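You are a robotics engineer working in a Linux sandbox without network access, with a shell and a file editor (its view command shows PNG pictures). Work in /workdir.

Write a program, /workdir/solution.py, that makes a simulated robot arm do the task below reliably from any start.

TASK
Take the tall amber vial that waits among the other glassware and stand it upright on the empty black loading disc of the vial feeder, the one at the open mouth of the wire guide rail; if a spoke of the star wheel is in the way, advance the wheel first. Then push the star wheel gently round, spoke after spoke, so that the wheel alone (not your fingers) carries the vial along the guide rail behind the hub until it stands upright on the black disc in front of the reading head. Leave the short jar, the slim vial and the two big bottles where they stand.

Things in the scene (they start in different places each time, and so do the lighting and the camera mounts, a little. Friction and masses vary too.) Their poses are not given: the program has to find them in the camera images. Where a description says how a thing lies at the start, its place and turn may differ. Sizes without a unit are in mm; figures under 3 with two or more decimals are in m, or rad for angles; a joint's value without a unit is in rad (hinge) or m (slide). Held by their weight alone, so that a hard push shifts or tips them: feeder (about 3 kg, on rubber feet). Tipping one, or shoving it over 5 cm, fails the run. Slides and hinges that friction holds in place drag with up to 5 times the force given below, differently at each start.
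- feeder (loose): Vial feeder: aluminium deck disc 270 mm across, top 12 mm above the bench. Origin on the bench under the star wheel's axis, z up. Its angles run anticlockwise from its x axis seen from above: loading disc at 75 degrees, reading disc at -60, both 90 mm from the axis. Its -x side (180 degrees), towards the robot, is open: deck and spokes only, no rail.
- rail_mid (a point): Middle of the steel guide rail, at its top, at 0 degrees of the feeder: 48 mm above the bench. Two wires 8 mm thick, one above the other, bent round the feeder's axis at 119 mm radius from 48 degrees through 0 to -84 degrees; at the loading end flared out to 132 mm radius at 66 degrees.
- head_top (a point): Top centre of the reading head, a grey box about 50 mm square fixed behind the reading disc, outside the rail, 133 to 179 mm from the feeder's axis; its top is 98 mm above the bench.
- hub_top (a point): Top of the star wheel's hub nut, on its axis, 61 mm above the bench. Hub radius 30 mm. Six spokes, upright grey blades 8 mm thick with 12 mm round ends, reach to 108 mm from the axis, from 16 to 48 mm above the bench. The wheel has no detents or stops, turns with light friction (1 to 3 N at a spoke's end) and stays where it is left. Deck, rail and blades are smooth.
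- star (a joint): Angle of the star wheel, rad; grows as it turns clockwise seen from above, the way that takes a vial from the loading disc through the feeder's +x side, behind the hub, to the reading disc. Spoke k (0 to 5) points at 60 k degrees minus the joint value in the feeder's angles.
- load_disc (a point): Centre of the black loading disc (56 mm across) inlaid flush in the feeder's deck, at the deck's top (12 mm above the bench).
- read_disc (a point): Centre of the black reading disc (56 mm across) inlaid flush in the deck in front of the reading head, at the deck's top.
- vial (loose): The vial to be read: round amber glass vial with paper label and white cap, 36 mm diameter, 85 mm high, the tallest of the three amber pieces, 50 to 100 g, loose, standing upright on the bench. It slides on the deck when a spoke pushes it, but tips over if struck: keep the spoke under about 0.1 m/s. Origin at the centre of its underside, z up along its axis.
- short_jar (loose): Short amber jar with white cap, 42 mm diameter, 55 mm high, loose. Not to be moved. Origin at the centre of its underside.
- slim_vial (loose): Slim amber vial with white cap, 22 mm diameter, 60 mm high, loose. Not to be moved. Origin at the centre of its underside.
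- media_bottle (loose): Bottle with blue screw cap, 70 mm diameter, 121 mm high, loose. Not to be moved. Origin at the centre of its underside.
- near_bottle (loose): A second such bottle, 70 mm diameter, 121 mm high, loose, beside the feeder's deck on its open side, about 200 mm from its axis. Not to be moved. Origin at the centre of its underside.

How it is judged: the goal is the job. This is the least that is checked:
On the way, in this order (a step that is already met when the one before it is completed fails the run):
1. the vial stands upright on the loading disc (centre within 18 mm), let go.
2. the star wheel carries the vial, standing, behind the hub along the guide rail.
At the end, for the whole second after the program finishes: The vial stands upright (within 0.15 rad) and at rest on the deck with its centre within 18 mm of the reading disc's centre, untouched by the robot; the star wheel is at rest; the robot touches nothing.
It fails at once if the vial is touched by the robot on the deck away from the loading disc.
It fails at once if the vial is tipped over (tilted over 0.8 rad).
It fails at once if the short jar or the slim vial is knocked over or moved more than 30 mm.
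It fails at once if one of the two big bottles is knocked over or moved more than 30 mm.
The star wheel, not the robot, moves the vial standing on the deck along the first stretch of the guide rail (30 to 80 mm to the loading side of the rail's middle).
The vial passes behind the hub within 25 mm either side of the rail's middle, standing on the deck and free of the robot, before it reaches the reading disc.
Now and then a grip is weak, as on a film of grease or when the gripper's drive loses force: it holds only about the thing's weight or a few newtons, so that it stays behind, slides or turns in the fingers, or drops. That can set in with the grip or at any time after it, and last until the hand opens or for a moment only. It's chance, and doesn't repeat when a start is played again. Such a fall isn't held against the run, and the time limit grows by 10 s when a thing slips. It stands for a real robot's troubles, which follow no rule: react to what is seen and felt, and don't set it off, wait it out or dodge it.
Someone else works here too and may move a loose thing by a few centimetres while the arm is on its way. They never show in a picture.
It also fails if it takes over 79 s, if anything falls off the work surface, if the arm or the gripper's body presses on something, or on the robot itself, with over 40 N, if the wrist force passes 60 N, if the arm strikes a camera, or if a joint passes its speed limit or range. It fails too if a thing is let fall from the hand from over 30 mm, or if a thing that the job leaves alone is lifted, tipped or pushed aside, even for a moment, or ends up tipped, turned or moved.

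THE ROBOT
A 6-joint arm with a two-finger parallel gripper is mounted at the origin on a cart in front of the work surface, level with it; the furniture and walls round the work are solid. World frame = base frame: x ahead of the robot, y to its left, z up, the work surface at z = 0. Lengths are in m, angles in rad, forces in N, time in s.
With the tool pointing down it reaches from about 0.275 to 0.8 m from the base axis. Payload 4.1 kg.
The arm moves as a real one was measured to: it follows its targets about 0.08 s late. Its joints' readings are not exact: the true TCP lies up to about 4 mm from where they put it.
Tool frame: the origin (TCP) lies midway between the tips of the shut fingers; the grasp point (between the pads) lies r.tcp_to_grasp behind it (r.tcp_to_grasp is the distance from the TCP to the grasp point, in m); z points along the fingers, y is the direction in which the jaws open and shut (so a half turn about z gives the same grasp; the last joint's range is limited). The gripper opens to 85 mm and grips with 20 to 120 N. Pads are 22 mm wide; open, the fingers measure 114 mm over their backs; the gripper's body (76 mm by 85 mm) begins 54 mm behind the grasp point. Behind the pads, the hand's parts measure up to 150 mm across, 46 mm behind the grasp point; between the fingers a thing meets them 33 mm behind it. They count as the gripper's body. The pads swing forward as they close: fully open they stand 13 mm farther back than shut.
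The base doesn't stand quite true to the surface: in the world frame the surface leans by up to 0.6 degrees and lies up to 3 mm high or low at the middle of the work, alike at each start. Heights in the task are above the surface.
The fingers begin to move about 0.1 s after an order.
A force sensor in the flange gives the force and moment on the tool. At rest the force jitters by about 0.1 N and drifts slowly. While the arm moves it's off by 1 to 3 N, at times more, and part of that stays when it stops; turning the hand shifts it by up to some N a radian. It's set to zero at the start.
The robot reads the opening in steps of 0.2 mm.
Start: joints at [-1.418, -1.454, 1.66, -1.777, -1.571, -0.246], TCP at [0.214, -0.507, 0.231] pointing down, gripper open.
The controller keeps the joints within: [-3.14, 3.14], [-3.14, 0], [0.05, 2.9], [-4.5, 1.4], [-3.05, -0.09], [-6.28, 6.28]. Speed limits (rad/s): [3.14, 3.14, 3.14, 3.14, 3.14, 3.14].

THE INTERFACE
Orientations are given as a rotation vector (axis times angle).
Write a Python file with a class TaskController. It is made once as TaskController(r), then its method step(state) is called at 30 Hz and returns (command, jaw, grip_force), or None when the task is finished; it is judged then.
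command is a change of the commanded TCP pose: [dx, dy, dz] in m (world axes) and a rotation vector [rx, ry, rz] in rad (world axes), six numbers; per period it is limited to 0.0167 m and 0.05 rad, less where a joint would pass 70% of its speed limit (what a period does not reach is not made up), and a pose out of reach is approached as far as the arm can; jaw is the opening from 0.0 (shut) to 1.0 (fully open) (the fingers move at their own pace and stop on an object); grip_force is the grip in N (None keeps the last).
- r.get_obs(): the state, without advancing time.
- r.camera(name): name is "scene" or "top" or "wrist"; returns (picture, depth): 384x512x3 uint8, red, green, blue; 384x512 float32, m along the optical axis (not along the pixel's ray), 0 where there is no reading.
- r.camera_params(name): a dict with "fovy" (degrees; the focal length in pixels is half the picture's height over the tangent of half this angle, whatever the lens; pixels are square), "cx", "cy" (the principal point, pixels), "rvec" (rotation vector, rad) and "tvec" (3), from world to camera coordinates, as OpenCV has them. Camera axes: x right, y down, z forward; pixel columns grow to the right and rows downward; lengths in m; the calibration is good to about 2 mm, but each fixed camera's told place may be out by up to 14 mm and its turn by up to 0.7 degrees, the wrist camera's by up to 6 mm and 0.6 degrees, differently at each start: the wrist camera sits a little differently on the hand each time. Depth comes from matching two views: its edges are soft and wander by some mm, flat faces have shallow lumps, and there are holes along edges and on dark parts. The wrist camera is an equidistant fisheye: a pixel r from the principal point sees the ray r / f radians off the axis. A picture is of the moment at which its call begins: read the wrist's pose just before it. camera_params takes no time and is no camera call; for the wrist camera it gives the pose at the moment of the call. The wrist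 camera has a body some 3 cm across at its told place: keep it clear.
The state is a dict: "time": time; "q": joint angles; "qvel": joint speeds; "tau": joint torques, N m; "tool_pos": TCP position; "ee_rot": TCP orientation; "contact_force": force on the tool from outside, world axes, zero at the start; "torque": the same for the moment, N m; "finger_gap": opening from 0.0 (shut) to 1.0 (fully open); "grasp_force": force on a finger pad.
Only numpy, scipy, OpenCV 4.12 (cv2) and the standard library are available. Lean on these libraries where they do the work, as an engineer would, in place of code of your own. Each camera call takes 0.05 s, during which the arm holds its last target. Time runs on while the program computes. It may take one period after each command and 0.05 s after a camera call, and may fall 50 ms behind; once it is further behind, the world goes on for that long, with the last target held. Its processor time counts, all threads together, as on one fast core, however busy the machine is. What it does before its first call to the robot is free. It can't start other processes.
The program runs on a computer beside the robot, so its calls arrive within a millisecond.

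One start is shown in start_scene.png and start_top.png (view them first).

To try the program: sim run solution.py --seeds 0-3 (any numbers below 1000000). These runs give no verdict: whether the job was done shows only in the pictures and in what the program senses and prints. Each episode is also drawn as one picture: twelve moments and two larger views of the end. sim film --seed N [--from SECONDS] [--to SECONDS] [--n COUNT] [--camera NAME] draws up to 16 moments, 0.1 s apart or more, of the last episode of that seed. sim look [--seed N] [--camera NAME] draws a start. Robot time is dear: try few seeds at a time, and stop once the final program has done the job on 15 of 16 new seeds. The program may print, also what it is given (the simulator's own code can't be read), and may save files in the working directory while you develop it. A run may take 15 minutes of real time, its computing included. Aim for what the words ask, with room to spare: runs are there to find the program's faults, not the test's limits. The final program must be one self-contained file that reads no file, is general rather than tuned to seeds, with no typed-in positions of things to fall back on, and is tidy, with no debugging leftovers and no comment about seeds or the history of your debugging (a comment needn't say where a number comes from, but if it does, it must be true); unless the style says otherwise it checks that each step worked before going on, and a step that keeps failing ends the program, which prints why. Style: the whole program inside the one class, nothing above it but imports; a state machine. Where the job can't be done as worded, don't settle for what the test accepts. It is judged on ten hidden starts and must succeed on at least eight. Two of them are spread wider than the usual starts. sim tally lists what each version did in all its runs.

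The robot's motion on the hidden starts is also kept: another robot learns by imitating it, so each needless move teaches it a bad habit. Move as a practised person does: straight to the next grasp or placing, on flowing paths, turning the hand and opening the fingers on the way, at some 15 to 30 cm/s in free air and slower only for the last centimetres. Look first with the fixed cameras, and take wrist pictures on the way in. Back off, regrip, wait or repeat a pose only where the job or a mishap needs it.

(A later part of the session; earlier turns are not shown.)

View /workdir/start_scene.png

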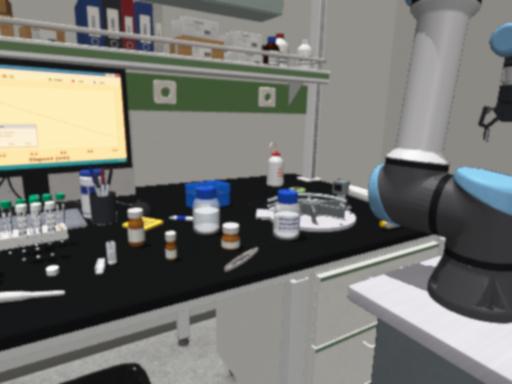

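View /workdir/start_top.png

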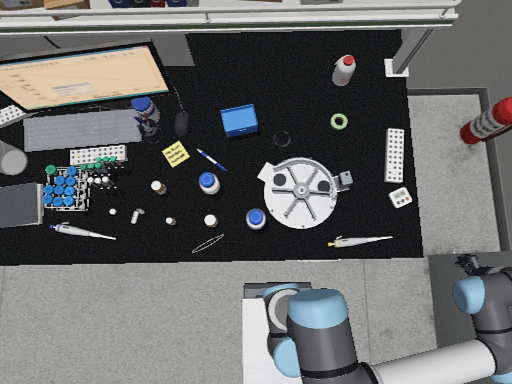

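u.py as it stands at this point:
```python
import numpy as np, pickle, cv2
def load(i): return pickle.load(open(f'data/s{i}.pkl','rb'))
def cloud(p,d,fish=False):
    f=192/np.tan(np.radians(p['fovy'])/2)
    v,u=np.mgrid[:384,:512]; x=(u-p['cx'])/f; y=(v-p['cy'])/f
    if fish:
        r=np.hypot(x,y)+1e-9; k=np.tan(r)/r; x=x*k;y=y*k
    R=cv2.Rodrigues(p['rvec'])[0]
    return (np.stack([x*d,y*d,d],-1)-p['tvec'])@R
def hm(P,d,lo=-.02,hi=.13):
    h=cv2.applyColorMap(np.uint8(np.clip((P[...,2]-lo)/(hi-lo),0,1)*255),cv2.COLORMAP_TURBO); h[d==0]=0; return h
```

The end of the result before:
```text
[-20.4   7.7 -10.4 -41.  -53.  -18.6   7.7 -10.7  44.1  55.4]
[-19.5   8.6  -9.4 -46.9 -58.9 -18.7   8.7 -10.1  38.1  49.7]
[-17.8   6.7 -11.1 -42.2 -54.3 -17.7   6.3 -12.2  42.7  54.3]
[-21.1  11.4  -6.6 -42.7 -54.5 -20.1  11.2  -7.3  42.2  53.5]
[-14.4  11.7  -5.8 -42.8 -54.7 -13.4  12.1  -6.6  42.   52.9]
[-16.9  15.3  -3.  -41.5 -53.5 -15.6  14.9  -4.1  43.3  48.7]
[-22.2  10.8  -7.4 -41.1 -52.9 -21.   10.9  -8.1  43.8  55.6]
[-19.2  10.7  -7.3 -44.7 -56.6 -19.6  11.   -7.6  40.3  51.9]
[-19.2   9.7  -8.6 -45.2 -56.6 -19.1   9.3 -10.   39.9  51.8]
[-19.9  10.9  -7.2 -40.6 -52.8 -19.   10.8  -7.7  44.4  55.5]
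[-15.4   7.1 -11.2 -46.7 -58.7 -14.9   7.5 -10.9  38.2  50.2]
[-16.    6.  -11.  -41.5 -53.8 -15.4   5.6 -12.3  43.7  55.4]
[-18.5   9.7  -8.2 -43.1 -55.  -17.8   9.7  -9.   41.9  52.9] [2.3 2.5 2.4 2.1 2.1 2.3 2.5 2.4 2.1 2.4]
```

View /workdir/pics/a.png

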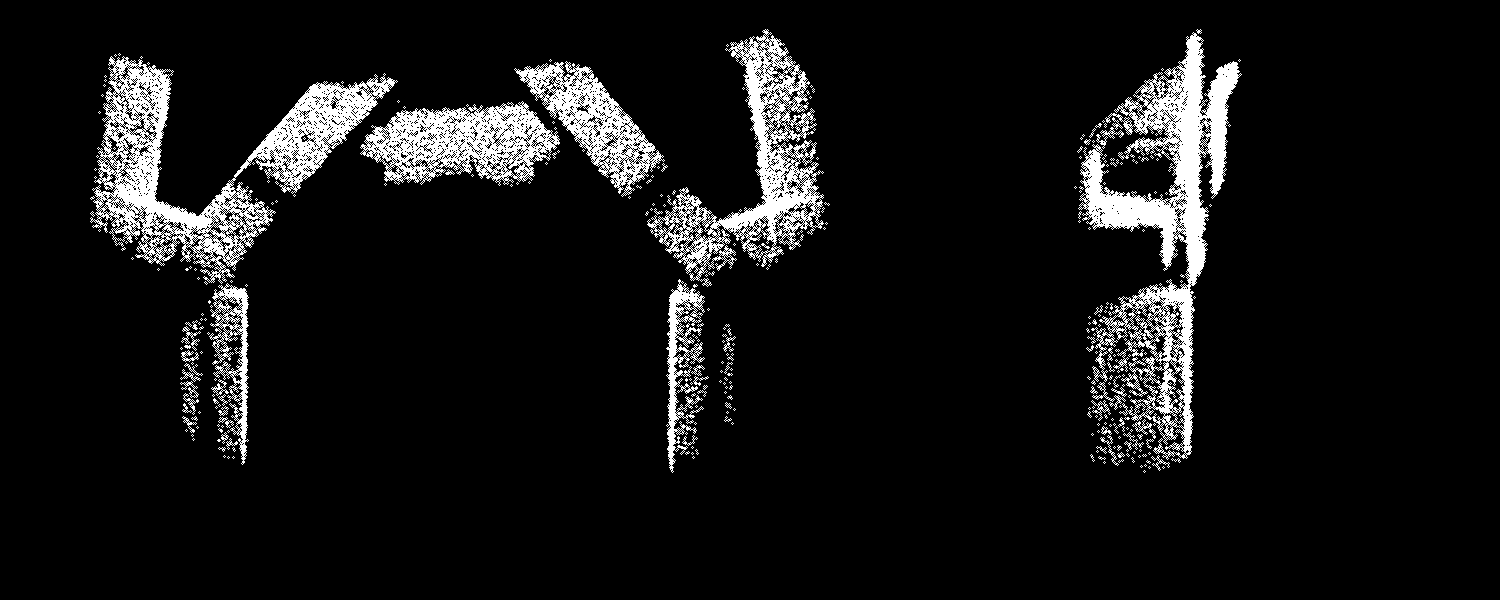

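```bash
cd /workdir; cat > solution.py <<'E'
import cv2
import numpy as np
from scipy import ndimage
from scipy.optimize import least_squares
from scipy.spatial.transform import Rotation


class TaskController:
    """Stands the tall vial on the feeder's loading disc and wheels it to the reading head.

    A state machine: self.state is the method that runs in each period, and every
    begin_* method plans a move and enters the state that watches over it.

        survey -> [enter -> push] -> approach -> grip -> carry -> lower -> release
               -> enter -> push -> enter -> push -> inspect

    A pose is (x, y, z, yaw) of the TCP with the tool pointing down; yaw is the heading
    of the tool's x axis, the side that carries the wrist camera. Angles round the
    feeder's axis are in the feeder's own frame.
    """

    DT = 1 / 30
    DEG = np.pi / 180

    # Feeder and vial.
    DECK_RADIUS, DECK_TOP = 0.135, 0.012
    RAIL_RADIUS, SPOKE_TOP, PITCH = 0.119, 0.048, 60 * DEG
    DISC_ORBIT, DISC_RADIUS = 0.090, 0.028
    LOAD_ANGLE, READ_ANGLE = 75 * DEG, -60 * DEG
    VIAL_HEIGHT, VIAL_RADIUS = 0.085, 0.018
    VIAL_LEAD = 13.5 * DEG      # the vial runs this far ahead of the spoke that drives it
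    SPOKE_CLEAR = 21 * DEG      # a spoke nearer than this covers part of the loading disc

    # Hand. Its parts are boxes: x from, x to, half width in y, underside above the TCP.
    HAND = ((-0.012, 0.012, 0.050, 0.0), (-0.020, 0.020, 0.072, 0.045),
            (-0.040, 0.040, 0.075, 0.063), (0.040, 0.100, 0.030, 0.120))
    STROKE = 0.085
    JAW_OPEN, JAW_RELEASE, GRIP_FORCE = 0.8, 0.68, 30.0
    GRASP_DEPTH = 0.020         # grasp point below the top of the cap

    # Pushing a spoke with the back of the shut fingers.
    PUSH_RADIUS, PUSH_HEIGHT, HOP_HEIGHT = 0.086, 0.029, 0.068
    ENTRY_GAP = 20 * DEG        # the fingers go down this far behind the spoke
    PUSH_RATE = 0.6             # rad/s, 65 mm/s at a spoke's end
    PUSH_FORCE_LIMIT = 35.0

    # Motion. Along a path a radian of yaw counts as YAW_ARM metres.
    FAST, NEAR, TOUCH, ACCEL = 0.28, 0.12, 0.02, 0.9
    YAW_ARM, ROUNDING = 0.2, 0.08
    MAX_TRIES = 4

    def __init__(self, r):
        self.r = r
        self.state, self.since, self.obs = self.survey, 0.0, None
        self.jaw = 1.0
        self.pose = None                    # as commanded
        self.path, self.along, self.speed = None, 0.0, 0.0
        self.velocity = np.zeros(4)
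        self.tries = {}
        self.looks = 0                      # pictures taken in the present state
        self.rays = {}
        self.mount_error = np.zeros(3)      # of the wrist camera, tool frame
        self.obstacles = np.zeros((0, 3))

        self.centre = None                  # the feeder's axis
        self.heading = None                 # direction of the feeder's x axis
        self.bench = 0.0                    # z of the bench under the feeder
        self.spoke = None                   # angle of one spoke, followed as the wheel turns
        self.finger_lag = 11 * self.DEG     # of the TCP behind the spoke it pushes
        self.turn_goal = None               # where self.spoke is to end up
        self.stroke = None                  # pushed spoke's offset from self.spoke, and its end
        self.vial = None                    # centre of the cap's top
        self.loaded = False
        self.goal = None                    # pose of the grasp or placing under way
        self.held = None                    # centre of the cap's top, tool frame
        self.grip_gap = None
        self.force_zero = np.zeros(3)

    def step(self, state):
        self.obs = state
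        if self.pose is None:
            x_axis = Rotation.from_rotvec(state["ee_rot"]).apply([1, 0, 0])
            self.pose = np.append(state["tool_pos"], np.arctan2(x_axis[1], x_axis[0]))
        self.state()
        if self.state is None:
            return None
        move = self.follow()
        return np.array([*move[:3], 0.0, 0.0, move[3]]), self.jaw, self.GRIP_FORCE

    def switch(self, state):
        self.state, self.since, self.looks = state, self.obs["time"], 0

    def elapsed(self):
        return self.obs["time"] - self.since

    def finish(self, message):
        print(message)
        self.state = None

    def retry(self, trouble, action):
        """Run action, or end the program if this trouble keeps coming back."""
        self.tries[trouble] = self.tries.get(trouble, 0) + 1
        if self.tries[trouble] >= self.MAX_TRIES:
            self.finish(f"Giving up: {trouble}.")
        else:
            print(f"Trying again: {trouble}.")
            action()

    # ------------------------------------------------------------------ states: survey

    def survey(self):
        """Find the feeder, the vial and the obstacles with the top camera."""
        view = self.look("top")
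        self.vial = self.find_vial(view)
        if self.vial is None or not self.find_feeder(view):
            return self.retry("the top camera does not show the vial and the feeder",
                              lambda: self.switch(self.survey))
        self.note_obstacles(view)
        self.calibrate_wrist()
        self.begin_loading()

    def begin_loading(self):
        """Fetch the vial, after advancing the wheel if a spoke is in the way."""
        if self.disc_clearance() >= self.SPOKE_CLEAR:
            return self.begin_approach()
        pocket_edge = self.LOAD_ANGLE + self.PITCH / 2
        self.turn_goal = self.spoke - (self.spoke - pocket_edge) % self.PITCH
        self.begin_enter()

    # ------------------------------------------------------------------ states: loading

    def begin_approach(self):
        self.plan_approach()
        self.switch(self.approach)

    def plan_approach(self):
        spot = self.vial - [0, 0, self.GRASP_DEPTH + self.r.tcp_to_grasp]
        self.goal = np.append(spot, self.grasp_yaw(spot))
        distance = self.distance(self.goal)
        if distance < 0.008 and abs(self.goal[3] - self.pose[3]) < 0.1:
            level = min(self.pose[2], self.vial[2] + 0.005)
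            return self.plan((self.at_height(self.goal, level), self.NEAR), (self.goal, self.NEAR))
        level = max(self.vial[2] + 0.075, self.travel_height([self.pose, self.goal], 0.0))
        self.plan(*self.rise_to(level), (self.at_height(self.goal, level), self.FAST),
                  (self.goal, self.NEAR))

    def approach(self):
        """Go to the vial, correcting the aim with wrist pictures on the way in."""
        if self.obs["tool_pos"][2] > self.bench + self.HOP_HEIGHT:
            self.jaw = self.JAW_OPEN
        distance, above = self.distance(self.goal), self.pose[2] - self.vial[2]
        due = (distance < 0.09 and above > 0.03, distance < 0.01 and above < 0.03, False)
        if due[self.looks]:
            view = self.look("wrist")
            seen = self.find_vial(view, self.vial)
            self.looks += 1
            self.force_zero = self.obs["contact_force"]
            if seen is not None:
                if np.linalg.norm(seen[:2] - self.vial[:2]) > 0.008:
                    self.looks = 1
                self.vial = seen
                self.note_obstacles(view)
                self.plan_approach()
            elif self.looks == 2:
                self.retry("the vial is not where it was seen", self.begin_search)
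        elif self.looks == 2 and self.force()[2] > 12:
            self.retry("the fingers are blocked on the way to the vial", self.begin_search)
        elif self.path is None:
            self.jaw = 0.0
            self.switch(self.grip)

    def grip(self):
        """Shut the fingers and check that the vial is between them."""
        gap = self.obs["finger_gap"] * self.STROKE
        stopped = self.grip_gap is not None and abs(gap - self.grip_gap) < 0.0003
        self.grip_gap = gap
        fits = abs(gap - 2 * self.VIAL_RADIUS) < 0.007
        if fits and stopped and (self.obs["grasp_force"] > 10 or self.elapsed() > 1.0):
            self.held = self.find_held(self.look("wrist"))
            if self.held is None:
                return self.retry("the vial is not seen in the hand", self.begin_search)
            self.plan_carry()
            self.switch(self.carry)
        elif self.elapsed() > 1.5:
            self.retry("the fingers missed the vial", self.begin_search)

    def plan_carry(self):
        """Carry the vial over the loading disc, round tall things or over them."""
        yaw = np.clip(self.pose[3], self.heading - 45 * self.DEG, self.heading + 5 * self.DEG)
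        cap = self.on_feeder(self.DISC_ORBIT, self.LOAD_ANGLE, self.DECK_TOP + self.VIAL_HEIGHT)
        self.goal = np.append(cap - self.tool_axes(yaw) @ self.held, yaw)
        hang = self.VIAL_HEIGHT + self.held[2]
        line = self.goal - self.pose
        side = np.array([-line[1], line[0], 0, 0])
        routes = []
        for bow in (0, 0.1, -0.1, 0.2, -0.2, 0.3, -0.3):
            via = self.pose + line / 2 + bow * side
            level = max(self.travel_height([self.pose, via, self.goal], hang),
                        self.bench + self.SPOKE_TOP + hang + 0.018)
            routes.append((2 * self.distance(via) + 3 * level, level, via))
        _, level, via = min(routes, key=lambda route: route[0])
        self.plan(*self.rise_to(level), (self.at_height(via, level), self.FAST),
                  (self.at_height(self.goal, level), self.FAST), *self.landing())

    def landing(self):
        """The last legs of a placing: slow down just above the goal and feel for the ground."""
        return ((self.at_height(self.goal, self.goal[2] + 0.004), self.NEAR),
                (self.at_height(self.goal, self.goal[2] - 0.005), self.TOUCH))

    def carry(self):
        """Check the grip after lift-off, and the grip and the feeder before going down."""
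        if self.dropped():
            return self.retry("the vial slipped out of the hand", self.begin_search)
        lift = self.obs["tool_pos"][2] - self.held[2] - self.vial[2]
        if self.looks == 0 and lift > 0.015:
            self.looks = 1
            held = self.find_held(self.look("wrist"))
            if held is None or held[2] - self.held[2] > 0.006:
                self.retry("the vial slides in the fingers", lambda: self.begin_put_back(held))
        elif self.looks == 1 and self.distance(self.goal) < 0.06:
            view = self.look("wrist")
            held = self.find_held(view)
            if held is not None:
                self.held = held
            if not self.track_feeder(view):
                return self.retry("the feeder is not seen", lambda: None)
            if self.disc_clearance() < self.SPOKE_CLEAR - 3 * self.DEG:
                return self.retry("a spoke is in the way", lambda: self.begin_put_back(held))
            cap = self.on_feeder(self.DISC_ORBIT, self.LOAD_ANGLE, self.DECK_TOP + self.VIAL_HEIGHT)
            self.goal[:3] = cap - self.tool_axes(self.goal[3]) @ self.held
            level = max(self.pose[2], self.goal[2] + self.SPOKE_TOP - self.DECK_TOP + 0.015)
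            self.plan((self.at_height(self.goal, level), self.FAST), *self.landing())
            self.switch(self.lower)

    def begin_put_back(self, held):
        """Stand the vial back where it was taken from."""
        if held is not None:
            self.held = held
        self.goal = np.append(self.vial - self.tool_axes(self.pose[3]) @ self.held, self.pose[3])
        level = self.pose[2]
        if self.distance(self.goal) > 0.03:
            level = max(level, self.travel_height([self.pose, self.goal], self.VIAL_HEIGHT + self.held[2]))
        self.halt()
        self.plan(*self.rise_to(level), (self.at_height(self.goal, level), self.FAST), *self.landing())
        self.switch(self.lower)

    def lower(self):
        """Go down until the ground takes the vial's weight."""
        if self.obs["tool_pos"][2] > self.goal[2] + 0.03 or self.elapsed() < 0.05:
            self.force_zero = self.obs["contact_force"]
        if self.force()[2] > 4 or self.path is None or self.dropped():
            self.halt()
            self.jaw = self.JAW_RELEASE
            self.switch(self.release)

    def release(self):
        """Open the fingers and see where the vial stands."""
        if self.obs["finger_gap"] < self.JAW_RELEASE - 0.1 and self.elapsed() < 1.0:
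            return
        view = self.look("wrist")
        seen = self.find_vial(view, self.pose)
        if seen is None:
            return self.retry("the vial does not stand where it was put", self.begin_search)
        self.vial = seen
        self.resume()

    def resume(self):
        """Go on from wherever the vial has been seen standing."""
        if self.off_disc(self.LOAD_ANGLE) < 0.014:
            self.loaded = True
            self.spoke = self.LOAD_ANGLE + (self.spoke - self.LOAD_ANGLE) % self.PITCH
            self.turn_goal = self.READ_ANGLE + self.VIAL_LEAD
            self.begin_enter()
        elif (self.off_disc(self.LOAD_ANGLE) > self.DISC_RADIUS
              and np.linalg.norm(self.vial[:2] - self.centre) < self.DECK_RADIUS):
            self.finish("Giving up: the vial is on the deck where the robot may not touch it.")
        else:
            self.begin_loading()

    def begin_search(self):
        self.jaw = self.JAW_OPEN
        self.halt()
        self.plan((self.at_height(self.pose, 0.22), self.FAST))
        self.switch(self.search)

    def search(self):
        """Rise and look for a lost vial."""
        if self.path is not None:
            return
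        for camera in ("wrist", "top"):
            seen = self.find_vial(self.look(camera))
            if seen is not None:
                self.vial = seen
                return self.resume()
        self.retry("the vial is not seen standing anywhere", lambda: None)

    # ------------------------------------------------------------------ states: the wheel

    def begin_enter(self):
        """Choose the spoke whose stroke lies most nearly in the middle of the open side."""
        remaining = self.spoke - self.turn_goal
        turn = remaining / np.ceil(remaining / (95 * self.DEG))
        offset = self.PITCH * np.round((np.pi + turn / 2 - self.spoke) / self.PITCH)
        self.stroke = (offset, self.spoke + offset - turn)
        self.plan_enter()
        self.switch(self.enter)

    def plan_enter(self):
        angle = self.spoke + self.stroke[0] + self.ENTRY_GAP
        self.goal = self.push_pose(angle)
        level = self.bench + self.HOP_HEIGHT
        if self.pose[2] < self.bench + self.SPOKE_TOP:
            here = self.feeder_angle(self.pose)
            legs = [(self.at_height(self.push_pose(here + 8 * self.DEG), level), self.FAST)]
        elif self.distance(self.goal) > 0.08:
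            level = max(level, self.travel_height([self.pose, self.goal], 0.0))
            legs = []
            if self.loaded and self.distance(self.vial) < 0.05:
                level = max(level, self.vial[2] + 0.025)
                legs = [(self.at_height(self.pose, max(self.pose[2], self.vial[2] - 0.015)), self.FAST)]
            legs += self.rise_to(level)
        else:
            level, legs = max(level, self.pose[2] - 0.02), []
        self.plan(*legs, (self.at_height(self.goal, level), self.FAST), (self.goal, self.NEAR))

    def enter(self):
        """Shut the fingers on the way and dip them in behind the spoke."""
        if not self.loaded or self.obs["tool_pos"][2] > self.vial[2] + 0.008:
            self.jaw = 0.0
        if self.looks == 0 and self.distance(self.goal) < 0.04:
            if not self.track_feeder(self.look("wrist")):
                return self.retry("the feeder is not seen", lambda: None)
            self.looks = 1
            self.force_zero = self.obs["contact_force"]
            entry = self.push_pose(self.spoke + self.stroke[0] + self.ENTRY_GAP)
            if np.linalg.norm(entry[:3] - self.goal[:3]) > 0.002:
                self.plan_enter()
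        elif self.looks == 1 and self.force()[2] > 12:
            self.retry("the fingers are blocked on the way into the wheel", self.begin_inspect)
        elif self.looks == 1 and self.pose[2] < self.goal[2] + 0.012:
            start, end = self.feeder_angle(self.goal), self.stroke[1] + self.finger_lag
            count = int(abs(start - end) / (5 * self.DEG)) + 2
            speed = self.PUSH_RATE * np.hypot(self.PUSH_RADIUS, self.YAW_ARM)
            self.plan(*[(self.push_pose(a), speed) for a in np.linspace(start, end, count)[1:]])
            self.switch(self.push)

    def push(self):
        """Sweep the spoke round, then check that the wheel came along."""
        if np.linalg.norm(self.force()) > self.PUSH_FORCE_LIMIT:
            return self.retry("the wheel is jammed", self.begin_inspect)
        if self.path is not None or np.abs(self.obs["qvel"]).max() > 0.05:
            return
        finger = self.feeder_angle(self.obs["tool_pos"])
        self.spoke = finger - self.finger_lag - self.stroke[0]
        seen = self.track_feeder(self.look("wrist"))
        lag = self.feeder_angle(self.obs["tool_pos"]) - self.spoke - self.stroke[0]
        if not seen or abs(lag - self.finger_lag) > 6 * self.DEG:
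            return self.retry("the wheel did not follow the fingers", self.begin_inspect)
        self.finger_lag = lag
        if not self.loaded:
            self.begin_loading()
        elif self.spoke - self.turn_goal > 10 * self.DEG:
            self.begin_enter()
        else:
            self.begin_inspect()

    def begin_inspect(self):
        """Draw the hand up out of the wheel to where its camera sees the reading disc."""
        self.halt()
        lookout = self.on_feeder(0.015, self.READ_ANGLE + np.pi, 0.16)
        self.plan(*self.rise_to(self.bench + 0.13), (np.append(lookout, self.pose[3]), self.FAST))
        self.switch(self.inspect)

    def inspect(self):
        """Finish if the vial stands on the reading disc; otherwise push on."""
        if self.path is not None:
            return
        view = self.look("wrist")
        if not self.track_feeder(view):
            return self.retry("the feeder is not seen", lambda: None)
        if not self.loaded:
            return self.begin_loading()
        expected = self.on_feeder(self.DISC_ORBIT, self.spoke - self.VIAL_LEAD, 0.0)
        seen = self.find_vial(view, expected)
        if seen is None:
            return self.retry("the vial is not seen standing in the wheel", lambda: None)
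        self.vial = seen
        miss = self.off_disc(self.READ_ANGLE)
        short = self.wrap(self.feeder_angle(seen)) - self.READ_ANGLE
        if short > 5 * self.DEG:
            self.turn_goal = min(self.turn_goal, self.spoke - short)
            self.retry("the vial stopped short of the reading disc", self.begin_enter)
        elif miss < 0.016:
            self.finish(f"Done: the vial stands {miss * 1000:.0f} mm from the reading disc's centre.")
        else:
            self.finish("Giving up: the vial has missed the reading disc.")

    # ------------------------------------------------------------------ senses

    def force(self):
        return self.obs["contact_force"] - self.force_zero

    def dropped(self):
        return self.obs["finger_gap"] * self.STROKE < self.grip_gap - 0.010

    def look(self, name):
        """Take a picture. Returns its world points and colours, and which pixels to trust."""
        obs, params = self.r.get_obs(), self.r.camera_params(name)
        picture, depth = self.r.camera(name)
        wrist = name == "wrist"
        every = np.s_[::2, ::2] if wrist else np.s_[:, :]
        if name not in self.rays:
            focal = depth.shape[0] / 2 / np.tan(params["fovy"] * self.DEG / 2)
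            rows, columns = np.indices(depth.shape)
            x, y = (columns[every] - params["cx"]) / focal, (rows[every] - params["cy"]) / focal
            off_axis = np.hypot(x, y) + 1e-9
            stretch = np.tan(off_axis) / off_axis if wrist else 1.0
            self.rays[name] = np.dstack([x * stretch, y * stretch, np.ones_like(x)])
        rotation = Rotation.from_rotvec(params["rvec"]).as_matrix()
        points = (self.rays[name] * depth[every][..., None] - params["tvec"]) @ rotation
        view = {"points": points, "colour": picture[every], "valid": depth[every] > 0}
        view["grey"] = cv2.cvtColor(picture, cv2.COLOR_RGB2GRAY)[every]
        if wrist:
            edges = cv2.morphologyEx(depth, cv2.MORPH_GRADIENT, np.ones((3, 3), np.uint8))
            view["valid"] &= edges[every] < 0.006
            axes = Rotation.from_rotvec(obs["ee_rot"]).as_matrix()
            points -= axes @ self.mount_error
            view["tool"] = tool = (points - obs["tool_pos"]) @ axes
            view["hand"] = ((np.abs(tool[..., 0]) < 0.045) & (np.abs(tool[..., 1]) < 0.085)
                            & (tool[..., 2] < np.where(np.abs(tool[..., 0]) < 0.016, 0.003, -0.03)))
        else:
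            reach = np.hypot(points[..., 0], points[..., 1])
            view["valid"] &= (reach > 0.25) & (reach < 0.95) & (points[..., 0] > 0)
            view["hand"] = np.zeros(depth.shape, bool)
            self.level(points, view["valid"])
        return view

    @staticmethod
    def level(points, valid):
        """Fit the bench's plane in a fixed camera's points and make z the height above it."""
        sample = points[valid & (np.abs(points[..., 2]) < 0.04)][::7]
        basis = np.column_stack([sample[:, :2], np.ones(len(sample))])
        plane = np.array([0, 0, np.median(sample[:, 2])])
        for band in (0.010, 0.006, 0.004, 0.004):
            near = np.abs(sample[:, 2] - basis @ plane) < band
            plane = np.linalg.lstsq(basis[near], sample[near, 2], rcond=None)[0]
        points[..., 2] -= points[..., :2] @ plane[:2] + plane[2]

    def calibrate_wrist(self):
        """Measure the wrist camera's mounting error from where it sees the open pads."""
        view = self.look("wrist")
        points = view["tool"][view["valid"]]
        points = points[np.abs(points[:, 2] + 0.02) < 0.02]
        corners = []
        for side in (-1, 1):
            pad = points[points[:, 1] * side > 0.025]
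            if len(pad) < 30:
                return
            corners.append([np.percentile(pad[:, 0], 90), side * np.percentile(side * pad[:, 1], 10),
                            np.percentile(pad[:, 2], 99)])
        self.mount_error = np.clip(np.mean(corners, axis=0) - [0.0105, 0, -0.0185], -0.007, 0.007)

    def note_obstacles(self, view):
        """Remember what stands on the bench, other than the vial, as a thinned point cloud."""
        points = view["points"][view["valid"] & ~view["hand"]]
        points = points[(points[:, 2] > 0.02) & (points[:, 2] < 0.19)]
        points = points[np.linalg.norm(points[:, :2] - self.vial[:2], axis=1) > 0.03]
        points = np.vstack([points, self.obstacles])
        cells = np.round(points / 0.006).astype(np.int64) @ [1 << 20, 1 << 10, 1]
        self.obstacles = points[np.unique(cells, return_index=True)[1]]

    def cap_centre(self, points):
        """Centre of the points' top face (z up) if it is the size of the vial's cap."""
        if len(points) < 25:
            return None
        face = points[points[:, 2] > np.percentile(points[:, 2], 80) - 0.005]
        centre, radius = cv2.minEnclosingCircle(np.float32(face[:, :2] * 1000))
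        if not 12 < radius < 23:
            return None
        return np.array([centre[0] / 1000, centre[1] / 1000, np.median(face[:, 2])])

    def find_vial(self, view, near=None):
        """The top of the standing vial: a free white cap of the right size and height."""
        points, colour = view["points"], view["colour"]
        height = points[..., 2]
        band = view["valid"] & (height > self.VIAL_HEIGHT - 0.015) & (height < self.VIAL_HEIGHT + 0.025)
        if near is not None:
            band &= np.hypot(points[..., 0] - near[0], points[..., 1] - near[1]) < 0.12
        white = (view["grey"] > 100) & (colour[..., 0] > 0.75 * colour[..., 2])
        tall = points[view["valid"] & ~view["hand"] & (height > 0.072) & (height < 0.14)]
        labels, _ = ndimage.label(band & white)
        best, best_size = None, 0
        for label, box in enumerate(ndimage.find_objects(labels), 1):
            blob = points[box][labels[box] == label]
            cap = self.cap_centre(blob)
            if cap is None or np.hypot(*cap[:2]) > 0.85:
                continue
            spacing = np.linalg.norm(tall[:, :2] - cap[:2], axis=1)
            crowd = np.count_nonzero((spacing > 0.026) & (spacing < 0.036))
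            if crowd < 0.2 * len(blob) and len(blob) > best_size:
                best, best_size = cap, len(blob)
        return best

    def find_held(self, view):
        """The top of the vial between the fingers, in the tool frame."""
        points = view["tool"][view["valid"] & (view["grey"] > 100)]
        inside = np.all(np.abs(points - [0, 0, -0.02]) < [0.035, 0.022, 0.04], axis=1)
        cap = self.cap_centre(points[inside] * [1, 1, -1])
        return None if cap is None else cap * [1, 1, -1]

    def find_feeder(self, view):
        """Find the bright deck and the side that has the rail, then refine."""
        points = view["points"][view["valid"] & (view["grey"] > 80)]
        points = points[(points[:, 2] > 0.006) & (points[:, 2] < 0.065)]
        cell = 0.01
        edges = np.arange(-1, 1 + cell / 2, cell)
        filled = np.histogram2d(points[:, 0], points[:, 1], [edges, edges])[0] > 0
        size = int(round(2 * self.DECK_RADIUS / cell))
        disc = np.float32(cv2.getStructuringElement(cv2.MORPH_ELLIPSE, (size, size)))
        cover = cv2.filter2D(np.float32(filled), -1, disc / disc.sum())
        if cover.max() < 0.6:
            return False
        self.centre = edges[list(np.unravel_index(cover.argmax(), cover.shape))] + cell / 2
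        self.heading = self.spoke = 0.0
        points = view["points"][view["valid"]]
        local = self.to_feeder(points[np.abs(points[:, 2] - 0.042) < 0.012])
        rail = np.angle(local[np.abs(np.abs(local) - self.RAIL_RADIUS - 0.003) < 0.012])
        headings = np.arange(-180, 180) * self.DEG
        on_arc = np.abs(self.wrap(rail - headings[:, None] + 9 * self.DEG)) < 75 * self.DEG
        self.heading = headings[on_arc.sum(axis=1).argmax()]
        return self.track_feeder(view)

    def track_feeder(self, view):
        """Update the feeder's pose and the wheel's angle; False if the model does not fit."""
        points = view["points"]
        keep = view["valid"] & ~view["hand"] & (np.abs(self.to_feeder(points)) < 0.19)
        points, grey = points[keep], view["grey"][keep]
        local = self.to_feeder(points)
        deck = (np.abs(local) < 0.11) & (points[:, 2] < 0.028)
        if np.count_nonzero(deck) < 300:
            return False
        bench = np.median(points[deck, 2]) - self.DECK_TOP
        height = points[:, 2] - bench
        nut = local[(np.abs(height - 0.061) < 0.005) & (np.abs(local) < 0.07)]
        shift = np.median(nut.real) + 1j * np.median(nut.imag) if len(nut) > 10 else 0j
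        tops = local[(np.abs(height - self.SPOKE_TOP + 0.002) < 0.007)
                     & (np.abs(np.abs(local - shift) - 0.083) < 0.045)]
        if len(tops) < 60:
            return False
        tops = tops[::len(tops) // 500 + 1]
        blades = tops[np.abs(tops - shift) < 0.1] - shift
        spoke = np.angle(np.exp(6j * np.angle(blades)).sum()) / 6

        def misfit(guess):
            offset = tops - complex(*guess[:2])
            to_spoke = np.abs(offset) * np.sin(self.wrap(np.angle(offset) - guess[2], self.PITCH))
            return np.where(np.abs(offset) < 0.111, to_spoke, np.abs(offset) - self.RAIL_RADIUS)

        fit = least_squares(misfit, [shift.real, shift.imag, spoke], loss="cauchy", f_scale=0.004,
                            x_scale=[1, 1, 12], max_nfev=12)
        if np.mean(np.abs(fit.fun) < 0.006) < 0.7:
            return False
        shift = complex(*fit.x[:2])
        flat = np.abs(height - self.DECK_TOP) < 0.006
        twist = self.disc_twist(local[flat] - shift, grey[flat])
        self.centre = self.on_feeder(abs(shift), np.angle(shift), 0.0)[:2]
        self.heading += twist
        self.spoke += self.wrap(fit.x[2] - twist - self.spoke, self.PITCH)
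        self.bench = bench
        return True

    def disc_twist(self, local, grey):
        """The turn of the feeder's frame that best lays its two discs over the deck's black pixels."""
        ring = np.abs(np.abs(local) - self.DISC_ORBIT) < self.DISC_RADIUS
        thin = np.count_nonzero(ring) // 3000 + 1
        local, grey = local[ring][::thin], grey[ring][::thin]
        if len(local) < 200:
            return 0.0
        vote = np.where(grey < 0.4 * np.percentile(grey, 80), 1, -1)
        radius = np.abs(local)
        half = np.arccos((radius ** 2 + self.DISC_ORBIT ** 2 - self.DISC_RADIUS ** 2)
                         / (2 * radius * self.DISC_ORBIT))
        angle = np.angle(local)
        angle -= np.where(angle > (self.LOAD_ANGLE + self.READ_ANGLE) / 2, self.LOAD_ANGLE, self.READ_ANGLE)
        twists = np.arange(-20, 20.1, 0.25) * self.DEG
        score = (np.abs(angle - twists[:, None]) < half) @ vote
        if score.max() < 80 or score.max() - max(score[0], score[-1]) < 60:
            return 0.0
        return twists[score >= 0.95 * score.max()].mean()

    # ------------------------------------------------------------------ geometry

    @staticmethod
    def wrap(angle, period=2 * np.pi):
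        return (angle + period / 2) % period - period / 2

    @staticmethod
    def at_height(pose, z):
        return np.array([pose[0], pose[1], z, pose[3]])

    @staticmethod
    def tool_axes(yaw):
        return Rotation.from_euler("xz", [np.pi, yaw]).as_matrix()

    def distance(self, point):
        return np.linalg.norm(point[:2] - self.pose[:2])

    def to_feeder(self, points):
        """World points as complex numbers in the feeder's plan."""
        offset = points[..., 0] - self.centre[0] + 1j * (points[..., 1] - self.centre[1])
        return offset * np.exp(-1j * self.heading)

    def feeder_angle(self, point):
        return np.angle(self.to_feeder(point)) % (2 * np.pi)

    def on_feeder(self, radius, angle, height):
        direction = np.array([np.cos(self.heading + angle), np.sin(self.heading + angle)])
        return np.append(self.centre + radius * direction, self.bench + height)

    def push_pose(self, angle):
        """Fingers in the wheel, their back towards the spoke and the camera over the hub."""
        spot = self.on_feeder(self.PUSH_RADIUS, angle, self.PUSH_HEIGHT)
        return np.append(spot, self.heading + angle - np.pi - 11 * self.DEG)

    def off_disc(self, angle):
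        return abs(self.to_feeder(self.vial) - self.DISC_ORBIT * np.exp(1j * angle))

    def disc_clearance(self):
        return abs(self.wrap(self.spoke - self.LOAD_ANGLE, self.PITCH))

    def grasp_yaw(self, spot):
        """The yaw that needs the least turning while the hand keeps clear of the neighbours."""
        points = self.obstacles - spot
        spacing = np.hypot(points[:, 0], points[:, 1])
        points = points[(spacing > 0.025) & (spacing < 0.14)]
        yaws = np.append(self.heading + np.arange(-110, 91, 5) * self.DEG, self.pose[3])
        local = (points[:, 0] + 1j * points[:, 1]) * np.exp(-1j * yaws[:, None])
        room = np.full(len(yaws), 0.025)
        for x_from, x_to, half_width, underside in self.HAND:
            dx = np.maximum(np.maximum(x_from - local.real, local.real - x_to), 0)
            dy = np.maximum(np.abs(local.imag) - half_width, 0)
            dz = np.maximum(underside - points[:, 2], 0)
            room = np.minimum(room, np.sqrt(dx ** 2 + dy ** 2 + dz ** 2).min(axis=1, initial=1.0))
        preferred = self.heading if self.distance(spot) > 0.12 else self.pose[3]
        return yaws[np.argmax(room - 0.01 * np.abs(yaws - preferred))]

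    def travel_height(self, route, hang):
        """The lowest TCP height at which the hand and what hangs below it clear a route."""
        points, level = self.obstacles, 0.0
        for start, end in zip(route, route[1:]):
            line, offset = end[:2] - start[:2], points[:, :2] - start[:2]
            share = np.clip(offset @ line / (line @ line + 1e-12), 0, 1)
            spacing = np.linalg.norm(offset - share[:, None] * line, axis=1)
            for radius, underside in ((0.042, -hang), (0.06, 0.0), (0.1, 0.045)):
                level = max(level, points[spacing < radius, 2].max(initial=0.0) - underside + 0.018)
        return level

    # ------------------------------------------------------------------ motion

    def rise_to(self, level):
        """The leg, if one is needed, that lifts the hand before it travels."""
        if level < self.pose[2] + 0.01:
            return []
        pose = self.pose
        if pose[2] < self.bench + self.SPOKE_TOP and self.distance(self.centre) < self.DECK_RADIUS:
            pose = self.push_pose(self.feeder_angle(pose) + 5 * self.DEG)
        return [(self.at_height(pose, level), self.FAST)]

    def plan(self, *legs):
        """Lay a path with rounded corners through (pose, speed) legs, from the present motion."""
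        scale = np.array([1, 1, 1, self.YAW_ARM])
        if self.speed > 0.03:
            room = np.linalg.norm((legs[0][0] - self.pose) * scale)
            lead = self.velocity * min(0.1, 0.4 * room / self.speed)
            legs = ((self.pose + lead, max(self.speed, legs[0][1])), *legs)
        corners, speeds = [self.pose * scale], []
        for pose, speed in legs:
            if np.linalg.norm(pose * scale - corners[-1]) > 1e-4:
                corners.append(pose * scale)
                speeds.append(speed)
        if not speeds:
            return self.halt()
        points, limits = [corners[0]], [speeds[0]]
        t = np.linspace(0, 1, 25)[:, None]
        for i in range(1, len(corners) - 1):
            back, on = corners[i - 1] - corners[i], corners[i + 1] - corners[i]
            back *= min(0.499, self.ROUNDING / np.linalg.norm(back))
            on *= min(0.499, self.ROUNDING / np.linalg.norm(on))
            area = np.sqrt(max((back @ back) * (on @ on) - (back @ on) ** 2, 1e-24))
            bend_radius = 2 * np.linalg.norm(t * on - (1 - t) * back, axis=1) ** 3 / area
            before = (1 - t[:, 0]) ** 2 * np.linalg.norm(back) > t[:, 0] ** 2 * np.linalg.norm(on)
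            points.extend(corners[i] + (1 - t) ** 2 * back + t ** 2 * on)
            limits.extend(np.minimum(np.where(before, speeds[i - 1], speeds[i]),
                                     np.sqrt(1.5 * self.ACCEL * bend_radius)))
        points = np.array([*points, corners[-1]])
        length = np.append(0, np.cumsum(np.linalg.norm(np.diff(points, axis=0), axis=1)))
        self.path, self.along = (length, points / scale, np.append(limits, speeds[-1])), 0.0

    def halt(self):
        self.path, self.speed = None, 0.0

    def follow(self):
        """Advance one period along the path; returns the change of pose."""
        if self.path is None:
            return np.zeros(4)
        length, points, limits = self.path
        ahead = length > self.along
        room = np.maximum(length[ahead] - self.along - self.speed * self.DT / 2, 0)
        braking = np.sqrt(np.append(limits[ahead][:-1], 0) ** 2 + 2 * self.ACCEL * room).min()
        allowed = min(braking, np.interp(self.along, length, limits))
        self.speed = max(min(self.speed + self.ACCEL * self.DT, allowed), 0.01)
        self.along += self.speed * self.DT
        move = np.array([np.interp(self.along, length, axis) for axis in points.T]) - self.pose
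        self.pose, self.velocity = self.pose + move, move / self.DT
        if self.along >= length[-1]:
            self.halt()
        return move
E
cat > off.py <<'E'
from u import *
import time
from solution import TaskController as T
np.set_printoptions(precision=4,suppress=True,linewidth=170)
class R:
    tcp_to_grasp=.0187
    def __init__(s,D):s.D=D
    def get_obs(s):return s.D['st']
    def camera_params(s,n):return s.D[n][0]
    def camera(s,n):return s.D[n][1:]
O=[]
for i in range(12):
    D=load(i);c=T(R(D));t=time.process_time();c.step(D['st']);t=time.process_time()-t
    print(i,c.state.__name__,c.vial,c.centre,'hd %.1f sp %.1f clr %.1f'%tuple(np.degrees([c.heading,c.spoke,c.disc_clearance()])),c.mount_error*1000,c.goal,len(c.obstacles),round(t,3))
    p,im,d=D['top'];f=192/np.tan(np.radians(p['fovy'])/2);K=np.array([[f,0,p['cx']],[0,f,p['cy']],[0,0,1]])
    im=cv2.resize(im[130:260,140:380],None,fx=2.5,fy=2.5,interpolation=cv2.INTER_CUBIC)
    P=[c.vial,c.on_feeder(.09,c.LOAD_ANGLE,.012),c.on_feeder(.09,c.READ_ANGLE,.012),c.on_feeder(.156,c.READ_ANGLE,.098)]+[c.on_feeder(.1,c.spoke+k*c.PITCH,.048) for k in range(6)]
    for q in cv2.projectPoints(np.array(P),p['rvec'],p['tvec'],K,None)[0][:,0]: cv2.circle(im,tuple(int(v) for v in (q-[139.5,129.5])*2.5),2,(255,0,0),-1)
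    O.append(im)
cv2.imwrite('pics/a.png',np.vstack([np.hstack(O[i:i+3]) for i in range(0,12,3)])[...,::-1])
E
OMP_NUM_THREADS=1 OPENBLAS_NUM_THREADS=1 python3 off.py
```

View /workdir/pics/a.png

```text
0 enter [ 0.5925 -0.1826  0.0982] [ 0.5741 -0.0294] hd -20.9 sp 14.3 clr 0.7 [-2.7727  1.5776 -1.6804] [ 0.4904 -0.0493  0.0302  0.0421] 4201 0.047
1 enter [ 0.6767 -0.1139  0.0974] [ 0.5579 -0.0141] hd 20.4 sp -24.3 clr 20.7 [-1.8024 -4.4699 -1.0511] [ 0.5372 -0.0976  0.0299  1.1349] 4336 0.041
2 enter [ 0.5758 -0.1714  0.0979] [ 0.5477 -0.0214] hd -21.0 sp -1.5 clr 16.5 [-4.129   0.2149  0.9018] [ 0.4618 -0.0177  0.0296 -0.2358] 4200 0.039
3 approach [ 0.6079 -0.241   0.0976] [ 0.5213 -0.1119] hd 3.5 sp -9.3 clr 24.3 [ 0.8234 -0.2275 -2.6578] [ 0.6079 -0.241   0.0589 -0.8983] 4550 0.041
4 approach [ 0.5916 -0.2727  0.0972] [ 0.5652 -0.1211] hd -21.6 sp -8.5 clr 23.5 [ 1.5415 -0.4104  4.2429] [ 0.5916 -0.2727  0.0585 -1.3374] 4538 0.042
5 enter [ 0.6123 -0.2688  0.0983] [ 0.5611 -0.1246] hd -13.0 sp 0.3 clr 14.7 [4.6755 0.89   1.5515] [ 0.4758 -0.1355  0.0299 -0.0651] 4415 0.04
6 approach [ 0.6189 -0.2465  0.0965] [ 0.555  -0.1068] hd -6.0 sp -19.1 clr 25.9 [ 0.3843  1.355  -3.6121] [ 0.6189 -0.2465  0.0578 -1.0647] 4477 0.038
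7 enter [ 0.5896 -0.3084  0.0992] [ 0.5446 -0.159 ] hd -11.5 sp 10.1 clr 4.9 [ 0.3997 -2.1839 -1.5   ] [ 0.4631 -0.1864  0.03    0.1323] 4633 0.037
8 approach [ 0.6447 -0.121   0.0978] [ 0.5411 -0.0049] hd 9.6 sp -19.3 clr 25.7 [-1.0091 -2.6696 -1.933 ] [ 0.6447 -0.121   0.0591  0.168 ] 4520 0.038
9 enter [ 0.6383 -0.1235  0.0982] [ 0.5346 -0.0105] hd 9.6 sp 8.1 clr 6.9 [ 0.3727  1.8625 -1.0701] [ 0.4666 -0.0631  0.0298  0.4662] 4204 0.038
10 enter [ 0.5673 -0.1886  0.0994] [ 0.5315 -0.039 ] hd -16.2 sp 9.3 clr 5.7 [-3.1619 -4.2532  2.5766] [ 0.4477 -0.0585  0.0304  0.0368] 4348 0.037
11 approach [ 0.5591 -0.2068  0.0961] [ 0.5392 -0.0544] hd -22.6 sp -6.9 clr 21.9 [-4.536   1.0453  2.6822] [ 0.5591 -0.2068  0.0574 -0.3947] 4811 0.039
```

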